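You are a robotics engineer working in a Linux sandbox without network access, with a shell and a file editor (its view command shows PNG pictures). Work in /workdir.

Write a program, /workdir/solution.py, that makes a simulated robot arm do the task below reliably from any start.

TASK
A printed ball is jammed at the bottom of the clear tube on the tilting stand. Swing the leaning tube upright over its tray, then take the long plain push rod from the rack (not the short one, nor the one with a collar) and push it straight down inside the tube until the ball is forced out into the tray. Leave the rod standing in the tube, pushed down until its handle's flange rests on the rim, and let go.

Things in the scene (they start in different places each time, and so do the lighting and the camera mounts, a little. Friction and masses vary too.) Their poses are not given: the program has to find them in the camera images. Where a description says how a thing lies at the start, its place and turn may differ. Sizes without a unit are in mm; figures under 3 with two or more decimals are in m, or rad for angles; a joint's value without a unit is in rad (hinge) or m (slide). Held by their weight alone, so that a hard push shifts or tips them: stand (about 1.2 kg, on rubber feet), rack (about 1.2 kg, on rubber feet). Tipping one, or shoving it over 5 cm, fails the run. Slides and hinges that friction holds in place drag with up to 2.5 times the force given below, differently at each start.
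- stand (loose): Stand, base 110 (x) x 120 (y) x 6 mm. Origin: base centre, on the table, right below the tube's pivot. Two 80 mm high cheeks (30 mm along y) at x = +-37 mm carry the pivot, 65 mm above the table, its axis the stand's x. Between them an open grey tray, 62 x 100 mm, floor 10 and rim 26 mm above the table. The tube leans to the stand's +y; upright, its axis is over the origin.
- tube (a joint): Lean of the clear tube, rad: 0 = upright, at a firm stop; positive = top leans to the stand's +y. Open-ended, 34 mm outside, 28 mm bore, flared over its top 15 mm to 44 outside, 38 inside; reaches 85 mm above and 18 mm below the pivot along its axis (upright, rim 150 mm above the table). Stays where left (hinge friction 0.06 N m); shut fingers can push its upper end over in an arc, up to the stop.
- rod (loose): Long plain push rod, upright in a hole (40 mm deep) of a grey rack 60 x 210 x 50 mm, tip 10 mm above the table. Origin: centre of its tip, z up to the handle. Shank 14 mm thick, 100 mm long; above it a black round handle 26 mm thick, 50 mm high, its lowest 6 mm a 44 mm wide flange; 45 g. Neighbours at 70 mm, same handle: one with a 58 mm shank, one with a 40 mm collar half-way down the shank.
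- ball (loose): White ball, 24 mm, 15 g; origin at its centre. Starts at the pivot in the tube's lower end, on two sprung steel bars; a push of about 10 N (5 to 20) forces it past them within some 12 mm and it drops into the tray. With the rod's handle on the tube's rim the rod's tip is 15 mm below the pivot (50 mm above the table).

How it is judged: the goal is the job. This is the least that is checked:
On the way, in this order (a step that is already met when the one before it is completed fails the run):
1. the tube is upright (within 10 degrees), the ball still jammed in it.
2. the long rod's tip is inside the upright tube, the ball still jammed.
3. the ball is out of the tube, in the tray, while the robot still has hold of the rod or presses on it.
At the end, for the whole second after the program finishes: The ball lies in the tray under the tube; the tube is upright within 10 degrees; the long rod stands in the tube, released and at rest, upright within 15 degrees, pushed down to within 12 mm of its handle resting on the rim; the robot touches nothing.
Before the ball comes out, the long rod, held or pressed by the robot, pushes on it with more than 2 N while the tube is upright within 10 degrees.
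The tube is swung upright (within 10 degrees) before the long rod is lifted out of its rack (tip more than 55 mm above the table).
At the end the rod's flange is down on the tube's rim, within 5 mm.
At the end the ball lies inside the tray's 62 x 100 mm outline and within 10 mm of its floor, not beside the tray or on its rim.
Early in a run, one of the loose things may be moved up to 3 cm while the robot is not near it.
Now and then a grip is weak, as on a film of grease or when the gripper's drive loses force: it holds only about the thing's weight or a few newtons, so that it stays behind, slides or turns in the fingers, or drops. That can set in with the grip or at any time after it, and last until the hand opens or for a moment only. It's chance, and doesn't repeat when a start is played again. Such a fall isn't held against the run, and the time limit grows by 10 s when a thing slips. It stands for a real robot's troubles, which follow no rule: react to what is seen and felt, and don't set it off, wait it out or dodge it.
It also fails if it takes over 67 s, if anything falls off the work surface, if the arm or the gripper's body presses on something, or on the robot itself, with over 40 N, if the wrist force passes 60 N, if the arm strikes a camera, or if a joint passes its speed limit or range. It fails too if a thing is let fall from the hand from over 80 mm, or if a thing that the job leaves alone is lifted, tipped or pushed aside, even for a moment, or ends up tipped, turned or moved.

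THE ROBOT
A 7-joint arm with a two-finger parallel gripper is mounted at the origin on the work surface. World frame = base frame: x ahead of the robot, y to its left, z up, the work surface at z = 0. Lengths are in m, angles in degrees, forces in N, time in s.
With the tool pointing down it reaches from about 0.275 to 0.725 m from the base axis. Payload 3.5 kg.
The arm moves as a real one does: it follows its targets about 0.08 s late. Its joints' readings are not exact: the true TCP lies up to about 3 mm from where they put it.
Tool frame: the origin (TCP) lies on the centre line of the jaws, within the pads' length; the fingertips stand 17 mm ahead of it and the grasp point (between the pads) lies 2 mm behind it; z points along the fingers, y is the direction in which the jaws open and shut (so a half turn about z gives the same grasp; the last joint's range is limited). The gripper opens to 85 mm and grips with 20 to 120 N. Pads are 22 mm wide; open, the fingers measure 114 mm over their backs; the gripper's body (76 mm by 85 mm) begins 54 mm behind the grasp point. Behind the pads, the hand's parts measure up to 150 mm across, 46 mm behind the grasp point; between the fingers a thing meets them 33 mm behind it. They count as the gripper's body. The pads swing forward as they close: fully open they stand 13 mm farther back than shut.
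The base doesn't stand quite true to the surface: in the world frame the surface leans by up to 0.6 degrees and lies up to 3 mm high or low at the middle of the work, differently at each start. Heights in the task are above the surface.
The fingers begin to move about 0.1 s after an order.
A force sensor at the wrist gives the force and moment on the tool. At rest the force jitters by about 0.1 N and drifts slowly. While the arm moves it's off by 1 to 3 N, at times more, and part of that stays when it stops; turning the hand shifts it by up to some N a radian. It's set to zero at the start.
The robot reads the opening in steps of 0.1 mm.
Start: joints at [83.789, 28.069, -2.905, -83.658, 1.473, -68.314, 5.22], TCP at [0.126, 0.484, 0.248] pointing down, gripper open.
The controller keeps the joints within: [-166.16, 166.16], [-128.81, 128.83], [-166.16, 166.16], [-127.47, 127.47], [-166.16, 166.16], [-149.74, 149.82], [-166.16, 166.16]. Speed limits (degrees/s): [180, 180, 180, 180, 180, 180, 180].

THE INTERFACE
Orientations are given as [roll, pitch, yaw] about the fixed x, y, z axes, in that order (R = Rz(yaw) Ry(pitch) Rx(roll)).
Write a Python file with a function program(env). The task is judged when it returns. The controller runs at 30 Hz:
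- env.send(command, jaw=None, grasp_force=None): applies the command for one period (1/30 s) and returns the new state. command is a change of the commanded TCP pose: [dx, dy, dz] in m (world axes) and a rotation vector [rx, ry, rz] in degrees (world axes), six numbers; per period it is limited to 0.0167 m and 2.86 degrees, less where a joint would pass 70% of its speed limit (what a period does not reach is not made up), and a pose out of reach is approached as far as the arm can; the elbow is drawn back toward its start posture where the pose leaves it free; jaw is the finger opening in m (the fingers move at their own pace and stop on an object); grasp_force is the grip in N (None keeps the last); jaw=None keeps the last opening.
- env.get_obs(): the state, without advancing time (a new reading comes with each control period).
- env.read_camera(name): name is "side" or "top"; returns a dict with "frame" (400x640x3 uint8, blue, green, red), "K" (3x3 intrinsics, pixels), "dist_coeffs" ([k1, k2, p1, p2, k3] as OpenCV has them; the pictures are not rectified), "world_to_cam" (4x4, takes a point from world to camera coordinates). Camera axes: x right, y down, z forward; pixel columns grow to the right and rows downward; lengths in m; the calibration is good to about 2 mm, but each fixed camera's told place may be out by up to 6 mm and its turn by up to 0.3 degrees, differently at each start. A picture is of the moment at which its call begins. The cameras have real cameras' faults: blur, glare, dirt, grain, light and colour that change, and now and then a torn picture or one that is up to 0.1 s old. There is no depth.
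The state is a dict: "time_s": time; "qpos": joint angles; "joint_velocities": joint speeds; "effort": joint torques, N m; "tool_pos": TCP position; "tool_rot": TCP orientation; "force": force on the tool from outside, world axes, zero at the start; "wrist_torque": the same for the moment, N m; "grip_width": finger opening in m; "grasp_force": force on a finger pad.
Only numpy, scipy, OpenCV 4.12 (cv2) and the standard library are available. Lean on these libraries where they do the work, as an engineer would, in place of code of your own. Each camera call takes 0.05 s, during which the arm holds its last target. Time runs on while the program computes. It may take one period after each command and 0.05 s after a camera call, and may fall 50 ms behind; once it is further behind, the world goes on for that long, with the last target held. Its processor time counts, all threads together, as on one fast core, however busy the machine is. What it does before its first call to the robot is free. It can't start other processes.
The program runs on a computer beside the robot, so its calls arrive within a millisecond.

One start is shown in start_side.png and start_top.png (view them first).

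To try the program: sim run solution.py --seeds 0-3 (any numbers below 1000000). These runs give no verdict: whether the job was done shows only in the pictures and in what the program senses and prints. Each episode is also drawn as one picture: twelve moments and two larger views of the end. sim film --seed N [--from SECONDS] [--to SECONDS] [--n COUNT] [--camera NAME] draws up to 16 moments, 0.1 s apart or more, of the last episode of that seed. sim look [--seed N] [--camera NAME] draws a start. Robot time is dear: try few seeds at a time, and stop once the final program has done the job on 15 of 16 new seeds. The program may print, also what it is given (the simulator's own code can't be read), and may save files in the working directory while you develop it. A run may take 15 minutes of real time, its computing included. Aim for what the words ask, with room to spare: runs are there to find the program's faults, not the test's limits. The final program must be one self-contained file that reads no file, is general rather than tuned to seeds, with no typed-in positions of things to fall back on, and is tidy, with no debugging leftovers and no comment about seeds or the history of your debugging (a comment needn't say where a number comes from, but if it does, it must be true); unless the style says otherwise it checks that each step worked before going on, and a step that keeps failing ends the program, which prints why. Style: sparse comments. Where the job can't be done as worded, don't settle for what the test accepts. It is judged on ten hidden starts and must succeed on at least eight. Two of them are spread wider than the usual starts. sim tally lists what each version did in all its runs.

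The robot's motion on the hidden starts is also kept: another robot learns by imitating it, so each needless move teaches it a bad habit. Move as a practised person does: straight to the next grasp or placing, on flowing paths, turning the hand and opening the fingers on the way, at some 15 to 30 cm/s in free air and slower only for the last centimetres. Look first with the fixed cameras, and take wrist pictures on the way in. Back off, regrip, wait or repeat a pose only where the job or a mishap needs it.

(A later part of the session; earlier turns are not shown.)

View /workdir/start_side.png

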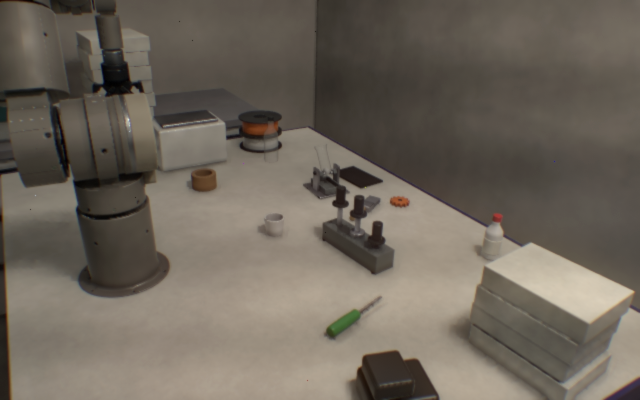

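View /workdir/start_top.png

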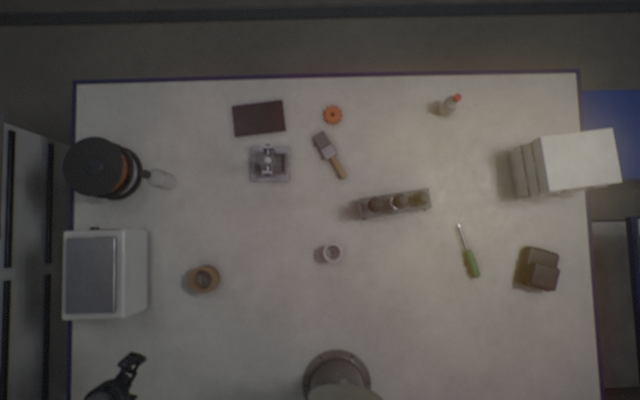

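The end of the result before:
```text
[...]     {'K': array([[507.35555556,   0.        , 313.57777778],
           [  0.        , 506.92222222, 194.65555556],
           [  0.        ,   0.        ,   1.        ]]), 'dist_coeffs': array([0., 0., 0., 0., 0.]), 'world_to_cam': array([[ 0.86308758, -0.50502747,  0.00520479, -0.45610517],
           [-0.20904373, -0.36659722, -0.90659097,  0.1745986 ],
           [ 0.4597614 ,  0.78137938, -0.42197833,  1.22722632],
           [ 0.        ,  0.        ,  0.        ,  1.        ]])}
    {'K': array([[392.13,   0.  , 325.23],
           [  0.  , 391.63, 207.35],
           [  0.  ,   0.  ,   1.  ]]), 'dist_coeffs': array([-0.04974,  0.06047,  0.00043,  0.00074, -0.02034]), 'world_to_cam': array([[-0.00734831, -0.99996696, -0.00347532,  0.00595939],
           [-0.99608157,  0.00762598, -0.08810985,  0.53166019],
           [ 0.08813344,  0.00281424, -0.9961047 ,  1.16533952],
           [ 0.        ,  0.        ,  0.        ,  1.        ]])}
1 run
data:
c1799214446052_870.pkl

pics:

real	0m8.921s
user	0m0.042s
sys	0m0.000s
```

```bash
cd /workdir; rm data/*; sed -i '/print/d;/for c in (.side.,.top.):$/d' cap.py; cat cap.py; for s in $(seq 0 15); do sim run cap.py --seeds $s | head -1; mv data/c*_*.pkl data/s$s.pkl; done; ls data pics . 
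cat > v.py <<'E'
import pickle,cv2,numpy as np
for c in ('side','top'):
    ims=[pickle.load(open(f'data/s{s}.pkl','rb'))[c][0]['frame'] for s in range(16)]
    for k in range(2):
        a=ims[k*8:k*8+8]+[ims[0]*0]
        cv2.imwrite(f'pics/{c}{k}.png',np.vstack([np.hstack(a[i*3:i*3+3]) for i in range(3)]))
for s in range(16):
    d=pickle.load(open(f'data/s{s}.pkl','rb'))
    print(s,[ (np.linalg.inv(d[c][0]['world_to_cam'])[:3,3].round(3),d[c][0]['K'][0,0].round()) for c in ('side','top')],d['obs']['tool_pos'].round(3))
E
python3 v.py
```

```text
import numpy as np, pickle, time, os
def program(env):
    o=env.get_obs(); 
    d={'obs':o,'side':[],'top':[]}
    for i in range(6):
        for c in ('side','top'): d[c].append(env.read_camera(c))
    n=len(os.listdir('/workdir/data'))
    pickle.dump(d,open('/workdir/data/c%d_%d.pkl'%(time.time()*1000,os.getpid()),'wb'))
seed 0: ran (1.9 s)
seed 1: ran (1.9 s)
seed 2: ran (1.9 s)
seed 3: ran (1.9 s)
seed 4: ran (1.9 s)
seed 5: ran (1.9 s)
seed 6: ran (1.9 s)
seed 7: ran (1.9 s)
seed 8: ran (1.9 s)
seed 9: ran (1.9 s)
seed 10: ran (1.9 s)
seed 11: ran (1.9 s)
seed 12: ran (1.9 s)
seed 13: ran (1.9 s)
seed 14: ran (1.9 s)
seed 15: ran (1.9 s)
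.:
cap.py
data
pics
start_side.png
start_top.png

data:
s0.pkl
s1.pkl
s10.pkl
s11.pkl
s12.pkl
s13.pkl
s14.pkl
s15.pkl
s2.pkl
s3.pkl
s4.pkl
s5.pkl
s6.pkl
s7.pkl
s8.pkl
s9.pkl

pics:
0 [(array([-0.134, -1.125,  0.679]), np.float64(507.0)), (array([ 4.270e-01, -1.000e-03,  1.208e+00]), np.float64(392.0))] [0.124 0.484 0.244]
1 [(array([-0.129, -1.107,  0.702]), np.float64(507.0)), (array([0.419, 0.017, 1.227]), np.float64(392.0))] [0.124 0.484 0.248]
2 [(array([-0.14 , -1.108,  0.709]), np.float64(507.0)), (array([0.418, 0.024, 1.231]), np.float64(392.0))] [0.124 0.481 0.246]
3 [(array([-0.161, -1.1  ,  0.67 ]), np.float64(507.0)), (array([0.421, 0.013, 1.229]), np.float64(392.0))] [0.124 0.484 0.244]
4 [(array([-0.115, -1.133,  0.72 ]), np.float64(507.0)), (array([0.417, 0.005, 1.233]), np.float64(392.0))] [0.124 0.484 0.244]
5 [(array([-0.151, -1.116,  0.691]), np.float64(507.0)), (array([0.419, 0.017, 1.216]), np.float64(392.0))] [0.124 0.484 0.248]
6 [(array([-0.129, -1.122,  0.7  ]), np.float64(507.0)), (array([ 0.455, -0.   ,  1.222]), np.float64(392.0))] [0.124 0.481 0.246]
7 [(array([-0.156, -1.131,  0.691]), np.float64(507.0)), (array([ 0.4  , -0.003,  1.211]), np.float64(392.0))] [0.124 0.484 0.248]
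8 [(array([-0.117, -1.119,  0.724]), np.float64(507.0)), (array([0.445, 0.025, 1.222]), np.float64(392.0))] [0.124 0.484 0.244]
9 [(array([-0.116, -1.102,  0.712]), np.float64(507.0)), (array([0.428, 0.02 , 1.231]), np.float64(392.0))] [0.124 0.484 0.244]
10 [(array([-0.112, -1.105,  0.723]), np.float64(507.0)), (array([0.454, 0.002, 1.238]), np.float64(392.0))] [0.124 0.484 0.244]
11 [(array([-0.13 , -1.121,  0.723]), np.float64(507.0)), (array([0.411, 0.012, 1.234]), np.float64(392.0))] [0.124 0.484 0.248]
12 [(array([-0.156, -1.099,  0.717]), np.float64(507.0)), (array([0.421, 0.028, 1.22 ]), np.float64(392.0))] [0.124 0.484 0.244]
13 [(array([-0.144, -1.117,  0.714]), np.float64(507.0)), (array([0.451, 0.01 , 1.233]), np.float64(392.0))] [0.124 0.484 0.248]
14 [(array([-0.146, -1.122,  0.701]), np.float64(507.0)), (array([0.435, 0.02 , 1.223]), np.float64(392.0))] [0.124 0.484 0.248]
15 [(array([-0.141, -1.115,  0.7  ]), np.float64(507.0)), (array([0.414, 0.01 , 1.229]), np.float64(392.0))] [0.124 0.484 0.244]
```

View /workdir/pics/top0.png

View /workdir/pics/side0.png

View /workdir/pics/top1.png

View /workdir/pics/side1.png

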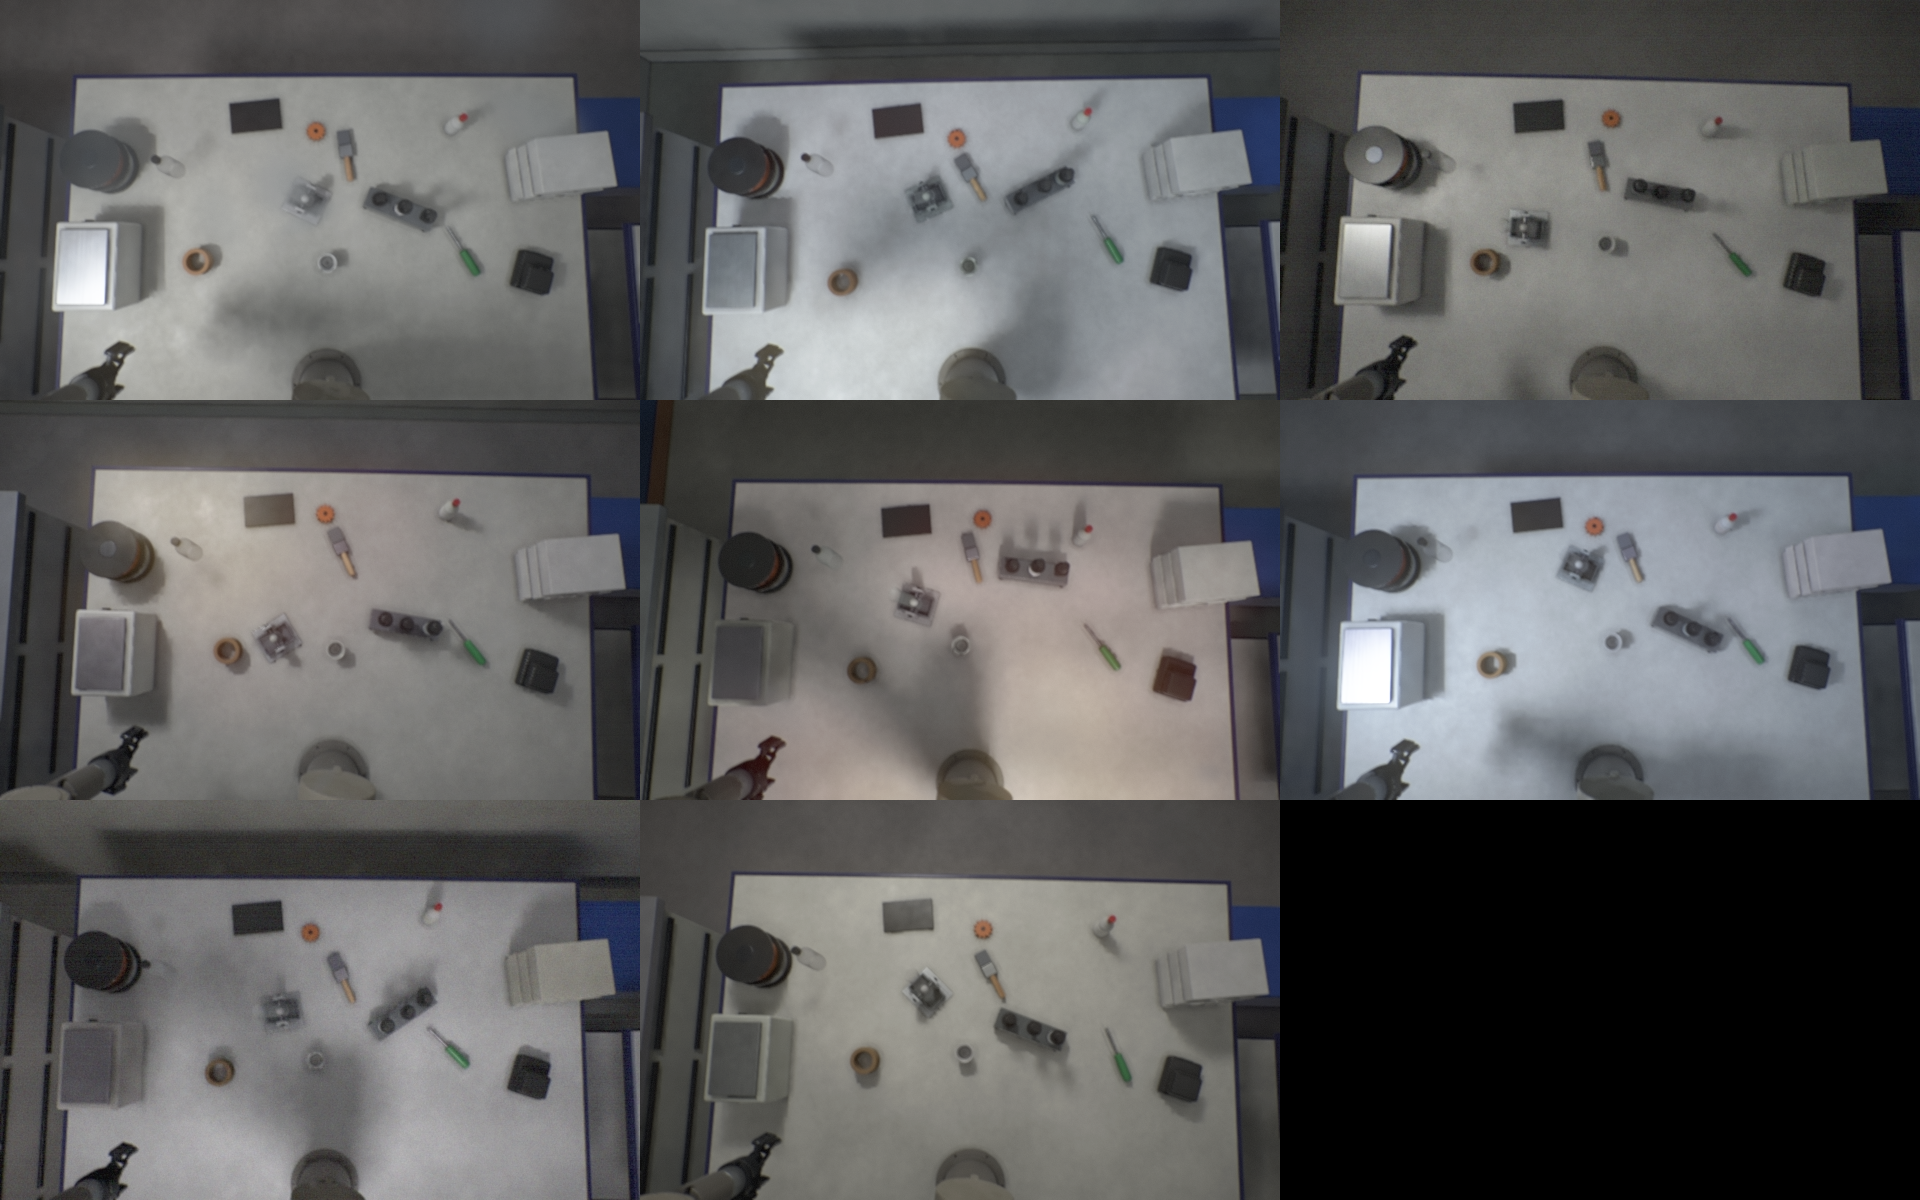

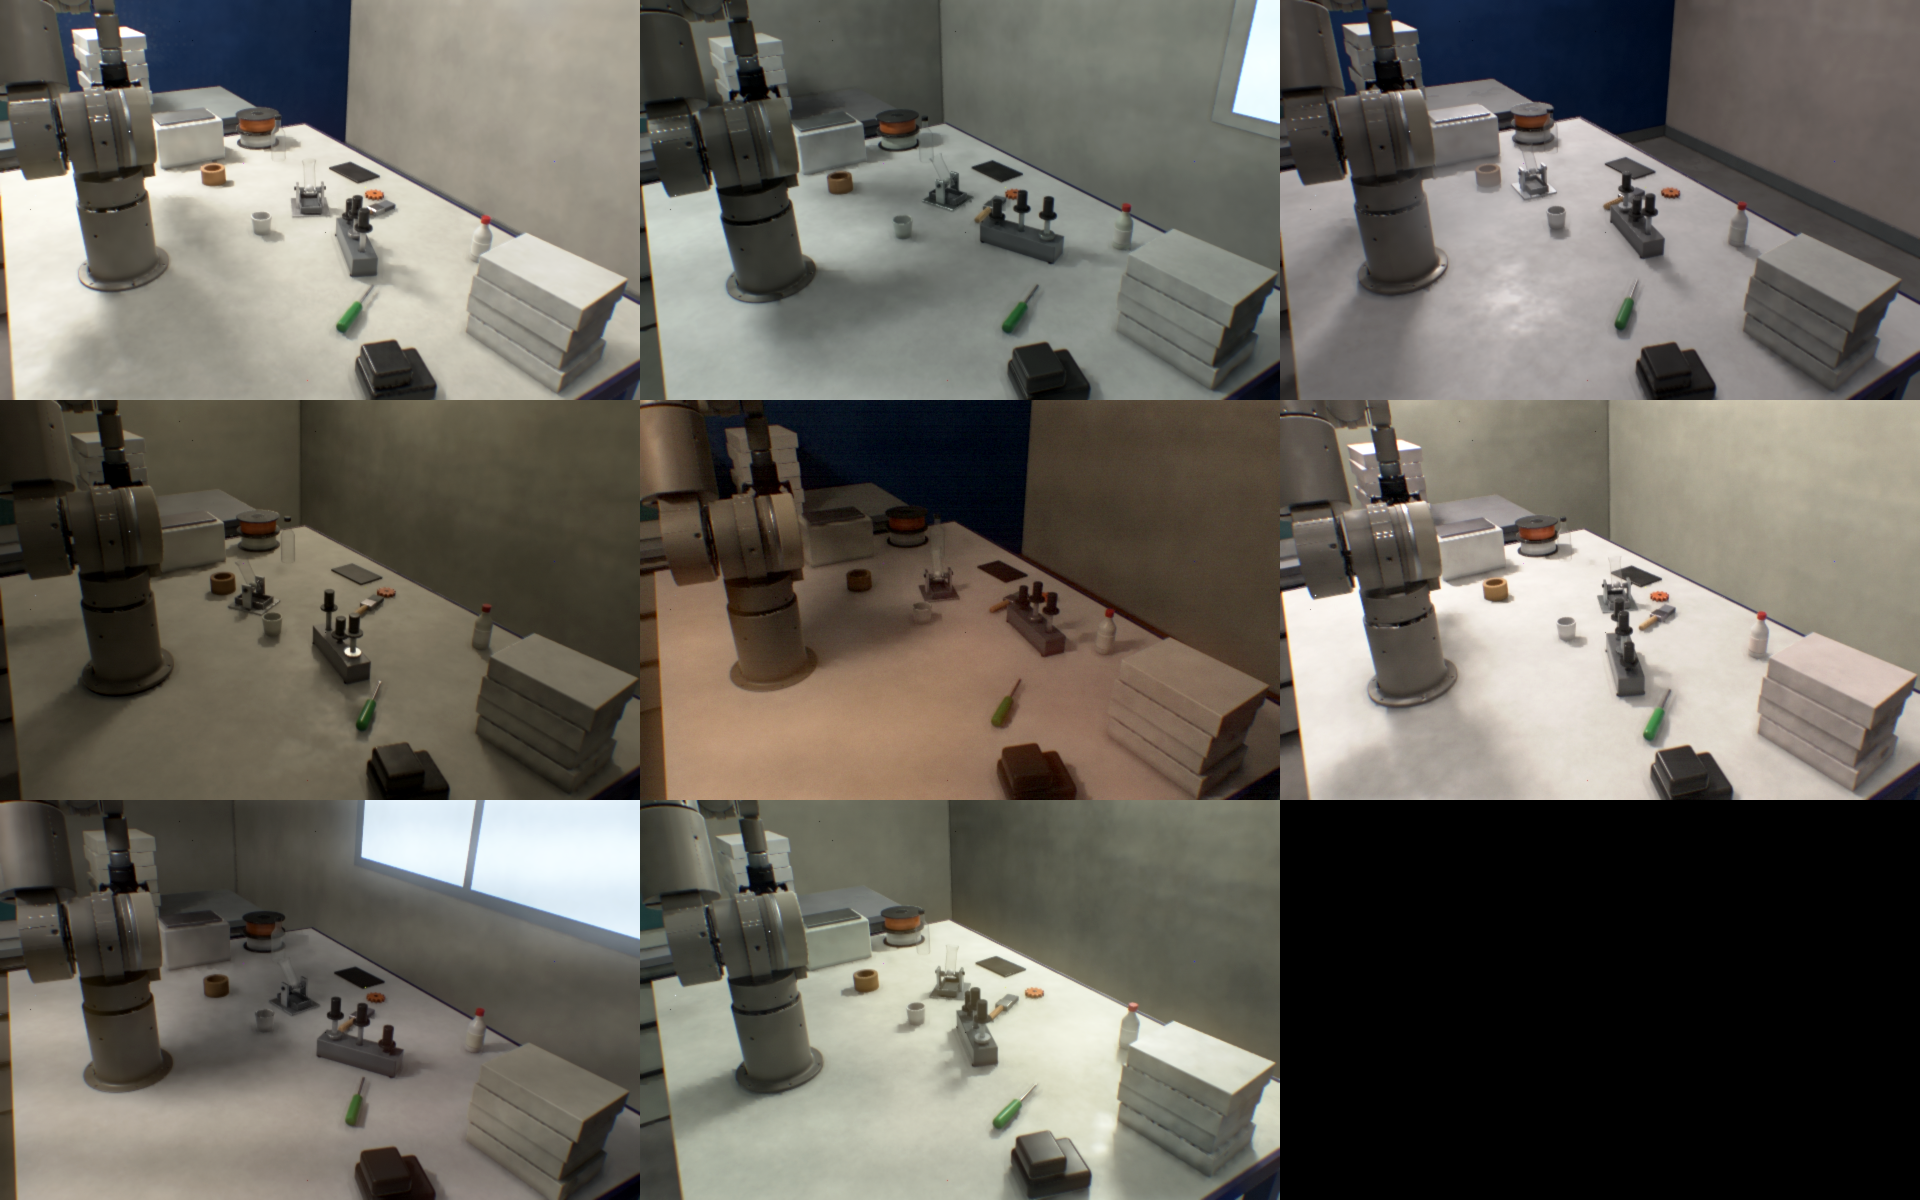

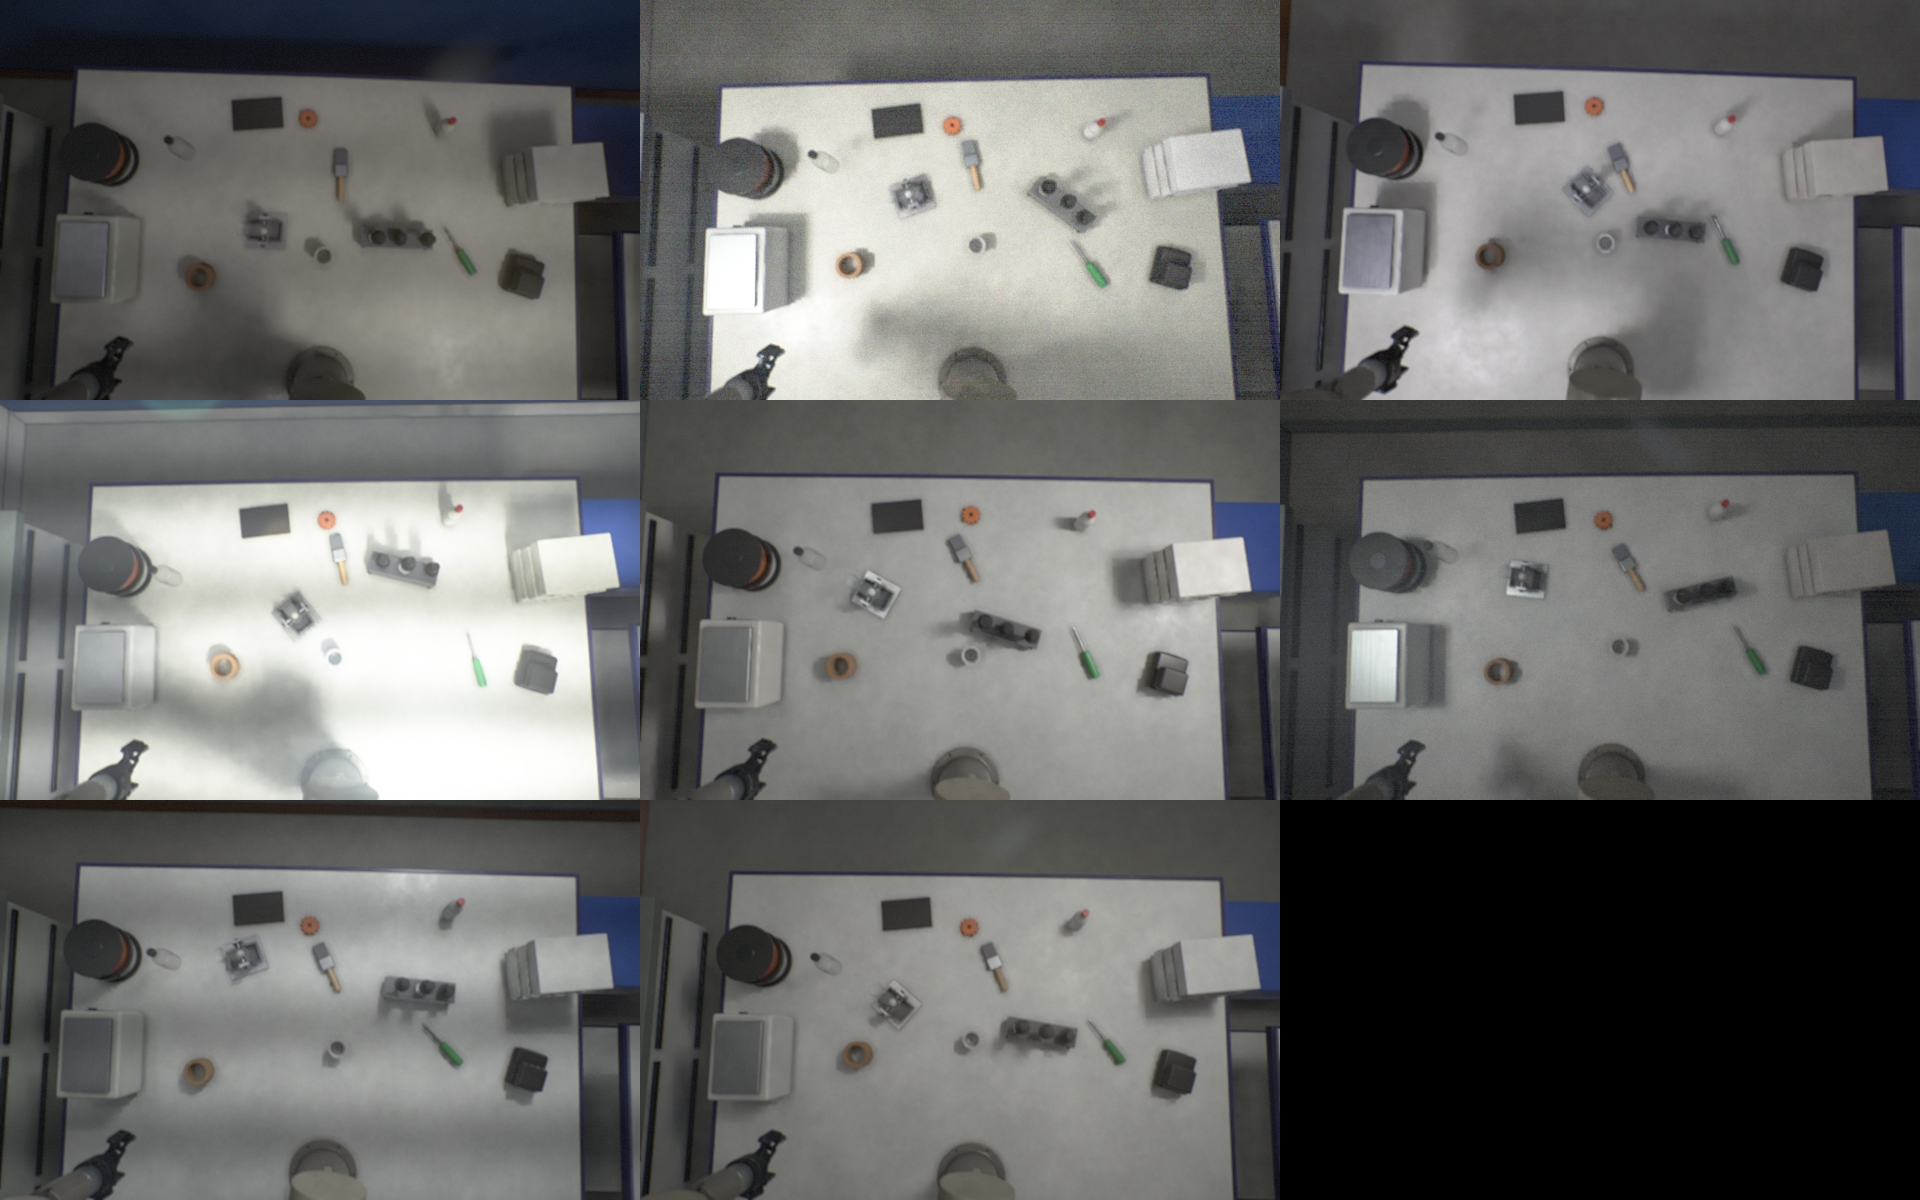

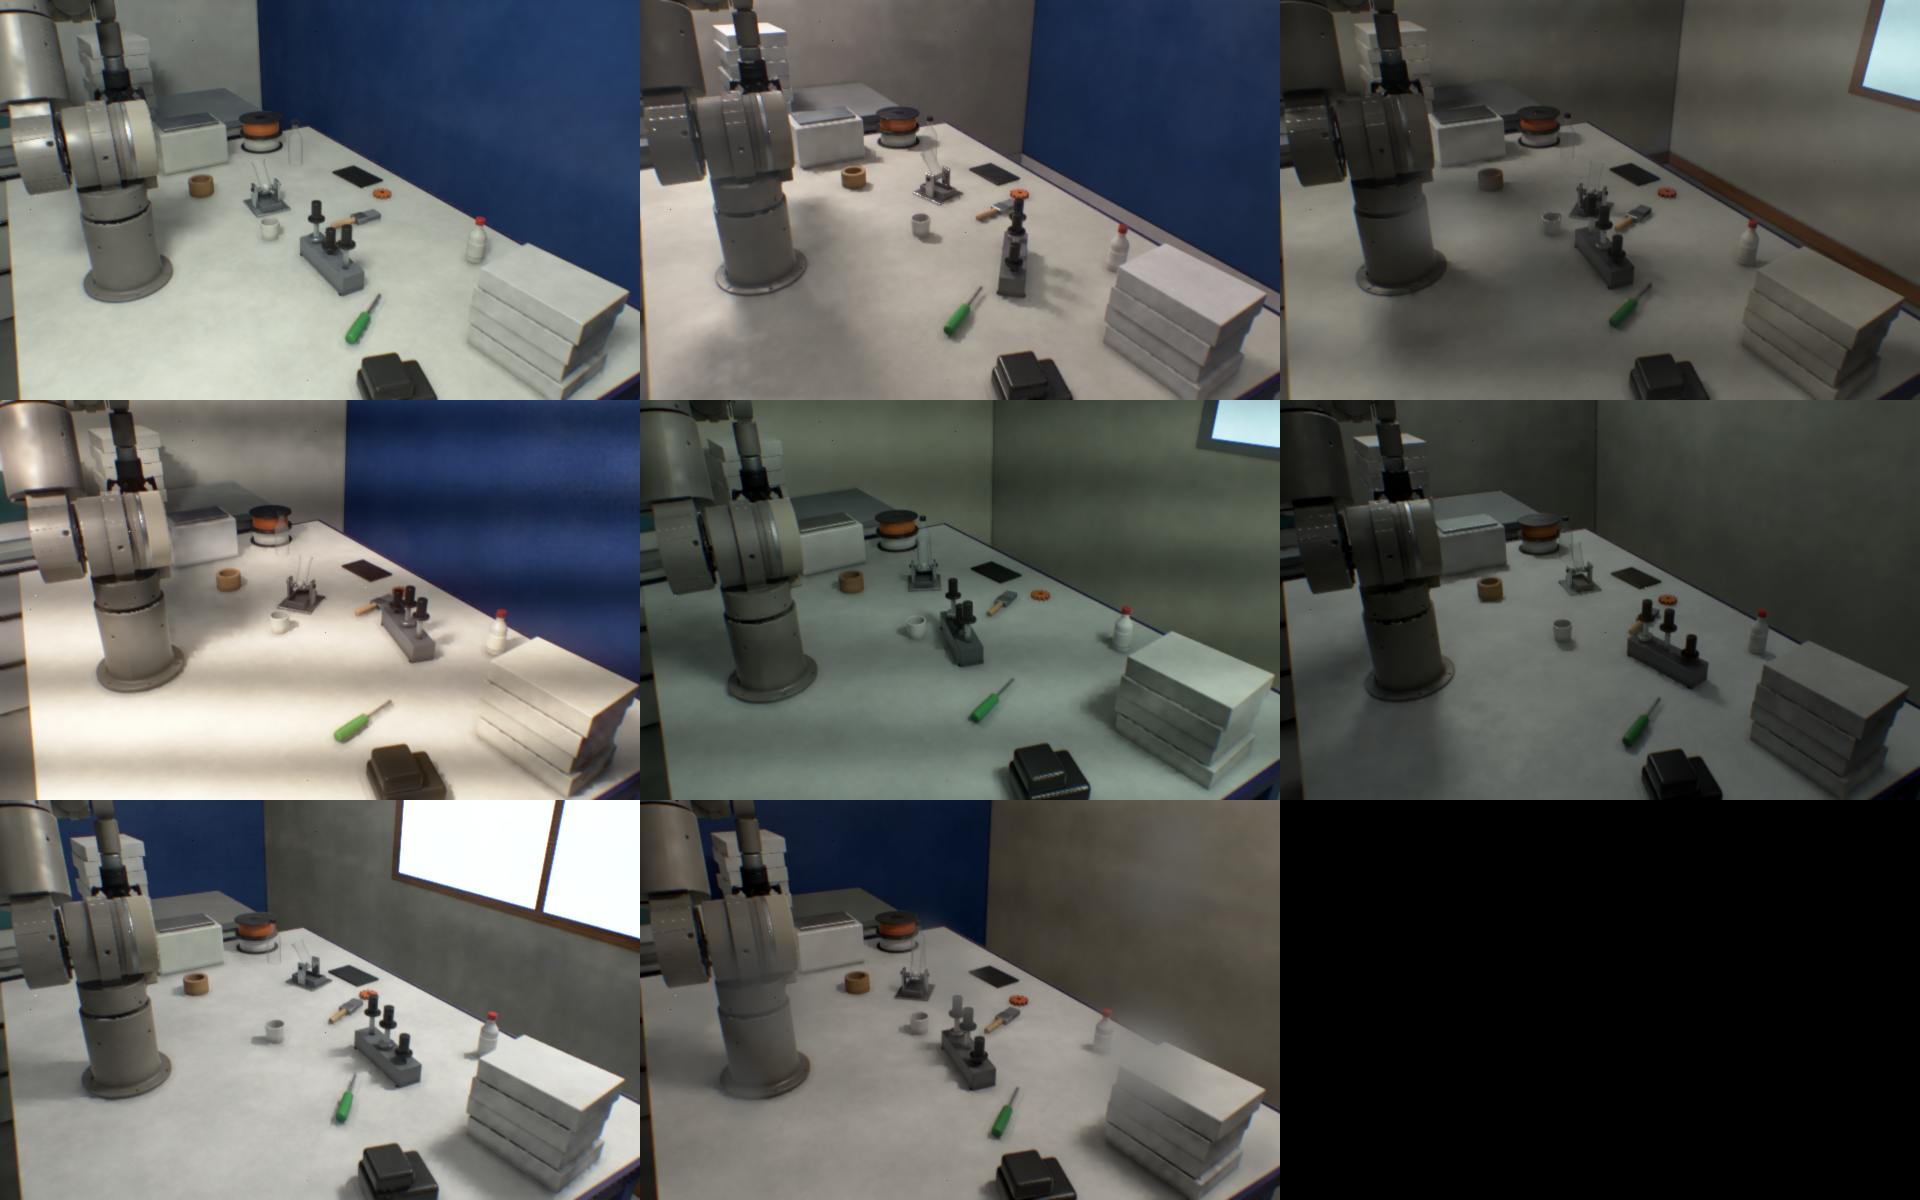

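```bash
cd /workdir; cat > v2.py <<'E'
import pickle,cv2,numpy as np
st=[(308,199),(287,198),(247,228),(277,238),(276,204),(300,168),(281,211),(287,192),(265,230),(272,195),(308,190),(295,214),(235,194),(247,179),(244,157),(257,204)]
rk=[(403,208),(400,189),(380,193),(407,226),(394,168),(407,227),(403,211),(391,229),(398,235),(425,202),(391,229),(403,168),(365,229),(421,193),(419,192),(400,233)]
def back(c,uv,z):
    T=np.linalg.inv(c['world_to_cam']); n=cv2.undistortPoints(np.array([[uv]],float),c['K'],c['dist_coeffs'])[0,0]
    d=T[:3,:3]@np.r_[n,1]; return T[:3,3]+d*(z-T[2,3])/d[2]
def proj(c,p):
    T=c['world_to_cam']; return cv2.projectPoints(np.array([p]),cv2.Rodrigues(T[:3,:3])[0],T[:3,3],c['K'],c['dist_coeffs'])[0][0,0]
if __name__=='__main__':
  for nm,L,h,z in(('st',st,40,.06),('rk',rk,52,.07)):
    out=[]
    for s in range(16):
        d=pickle.load(open(f'data/s{s}.pkl','rb')); p=back(d['top'][0],L[s],.04); print(nm,s,p.round(3)); p[2]=z
        row=[]
        for c in('top','side'):
            im=np.mean([f['frame'] for f in d[c][:3]],0).astype(np.float32); u=proj(d[c][0],p)
            cr=cv2.getRectSubPix(im,(2*h,2*h),tuple(u.round())); cr=np.clip(cr*230/np.percentile(cr,95),0,255)
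            row.append(cv2.resize(cr,(480,480),interpolation=cv2.INTER_CUBIC))
        out.append(np.hstack(row))
    for k in range(2): cv2.imwrite(f'pics/{nm}{k}.png',np.vstack([np.hstack(out[k*8+i*2:k*8+i*2+2]) for i in range(4)]))
E
python3 v2.py
```

View /workdir/pics/st0.png

View /workdir/pics/rk0.png

```text
st 0 [0.556 0.053 0.04 ]
st 1 [0.557 0.133 0.04 ]
st 2 [0.466 0.239 0.04 ]
st 3 [0.412 0.172 0.04 ]
st 4 [0.54  0.173 0.04 ]
st 5 [0.639 0.08  0.04 ]
st 6 [0.519 0.133 0.04 ]
st 7 [0.568 0.143 0.04 ]
st 8 [0.453 0.174 0.04 ]
st 9 [0.579 0.171 0.04 ]
st 10 [0.557 0.053 0.04 ]
st 11 [0.505 0.116 0.04 ]
st 12 [0.567 0.279 0.04 ]
st 13 [0.616 0.255 0.04 ]
st 14 [0.652 0.257 0.04 ]
st 15 [0.522 0.237 0.04 ]
rk 0 [ 0.527 -0.231  0.04 ]
rk 1 [ 0.578 -0.213  0.04 ]
rk 2 [ 0.579 -0.164  0.04 ]
rk 3 [ 0.457 -0.221  0.04 ]
rk 4 [ 0.656 -0.189  0.04 ]
rk 5 [ 0.454 -0.24   0.04 ]
rk 6 [ 0.524 -0.236  0.04 ]
rk 7 [ 0.465 -0.172  0.04 ]
rk 8 [ 0.447 -0.227  0.04 ]
rk 9 [ 0.545 -0.297  0.04 ]
rk 10 [ 0.444 -0.204  0.04 ]
rk 11 [ 0.645 -0.217  0.04 ]
rk 12 [ 0.463 -0.114  0.04 ]
rk 13 [ 0.567 -0.278  0.04 ]
rk 14 [ 0.558 -0.278  0.04 ]
rk 15 [ 0.441 -0.2    0.04 ]
[ WARN:0@0.442] global loadsave.cpp:1063 imwrite_ Unsupported depth image for selected encoder is fallbacked to CV_8U.
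```

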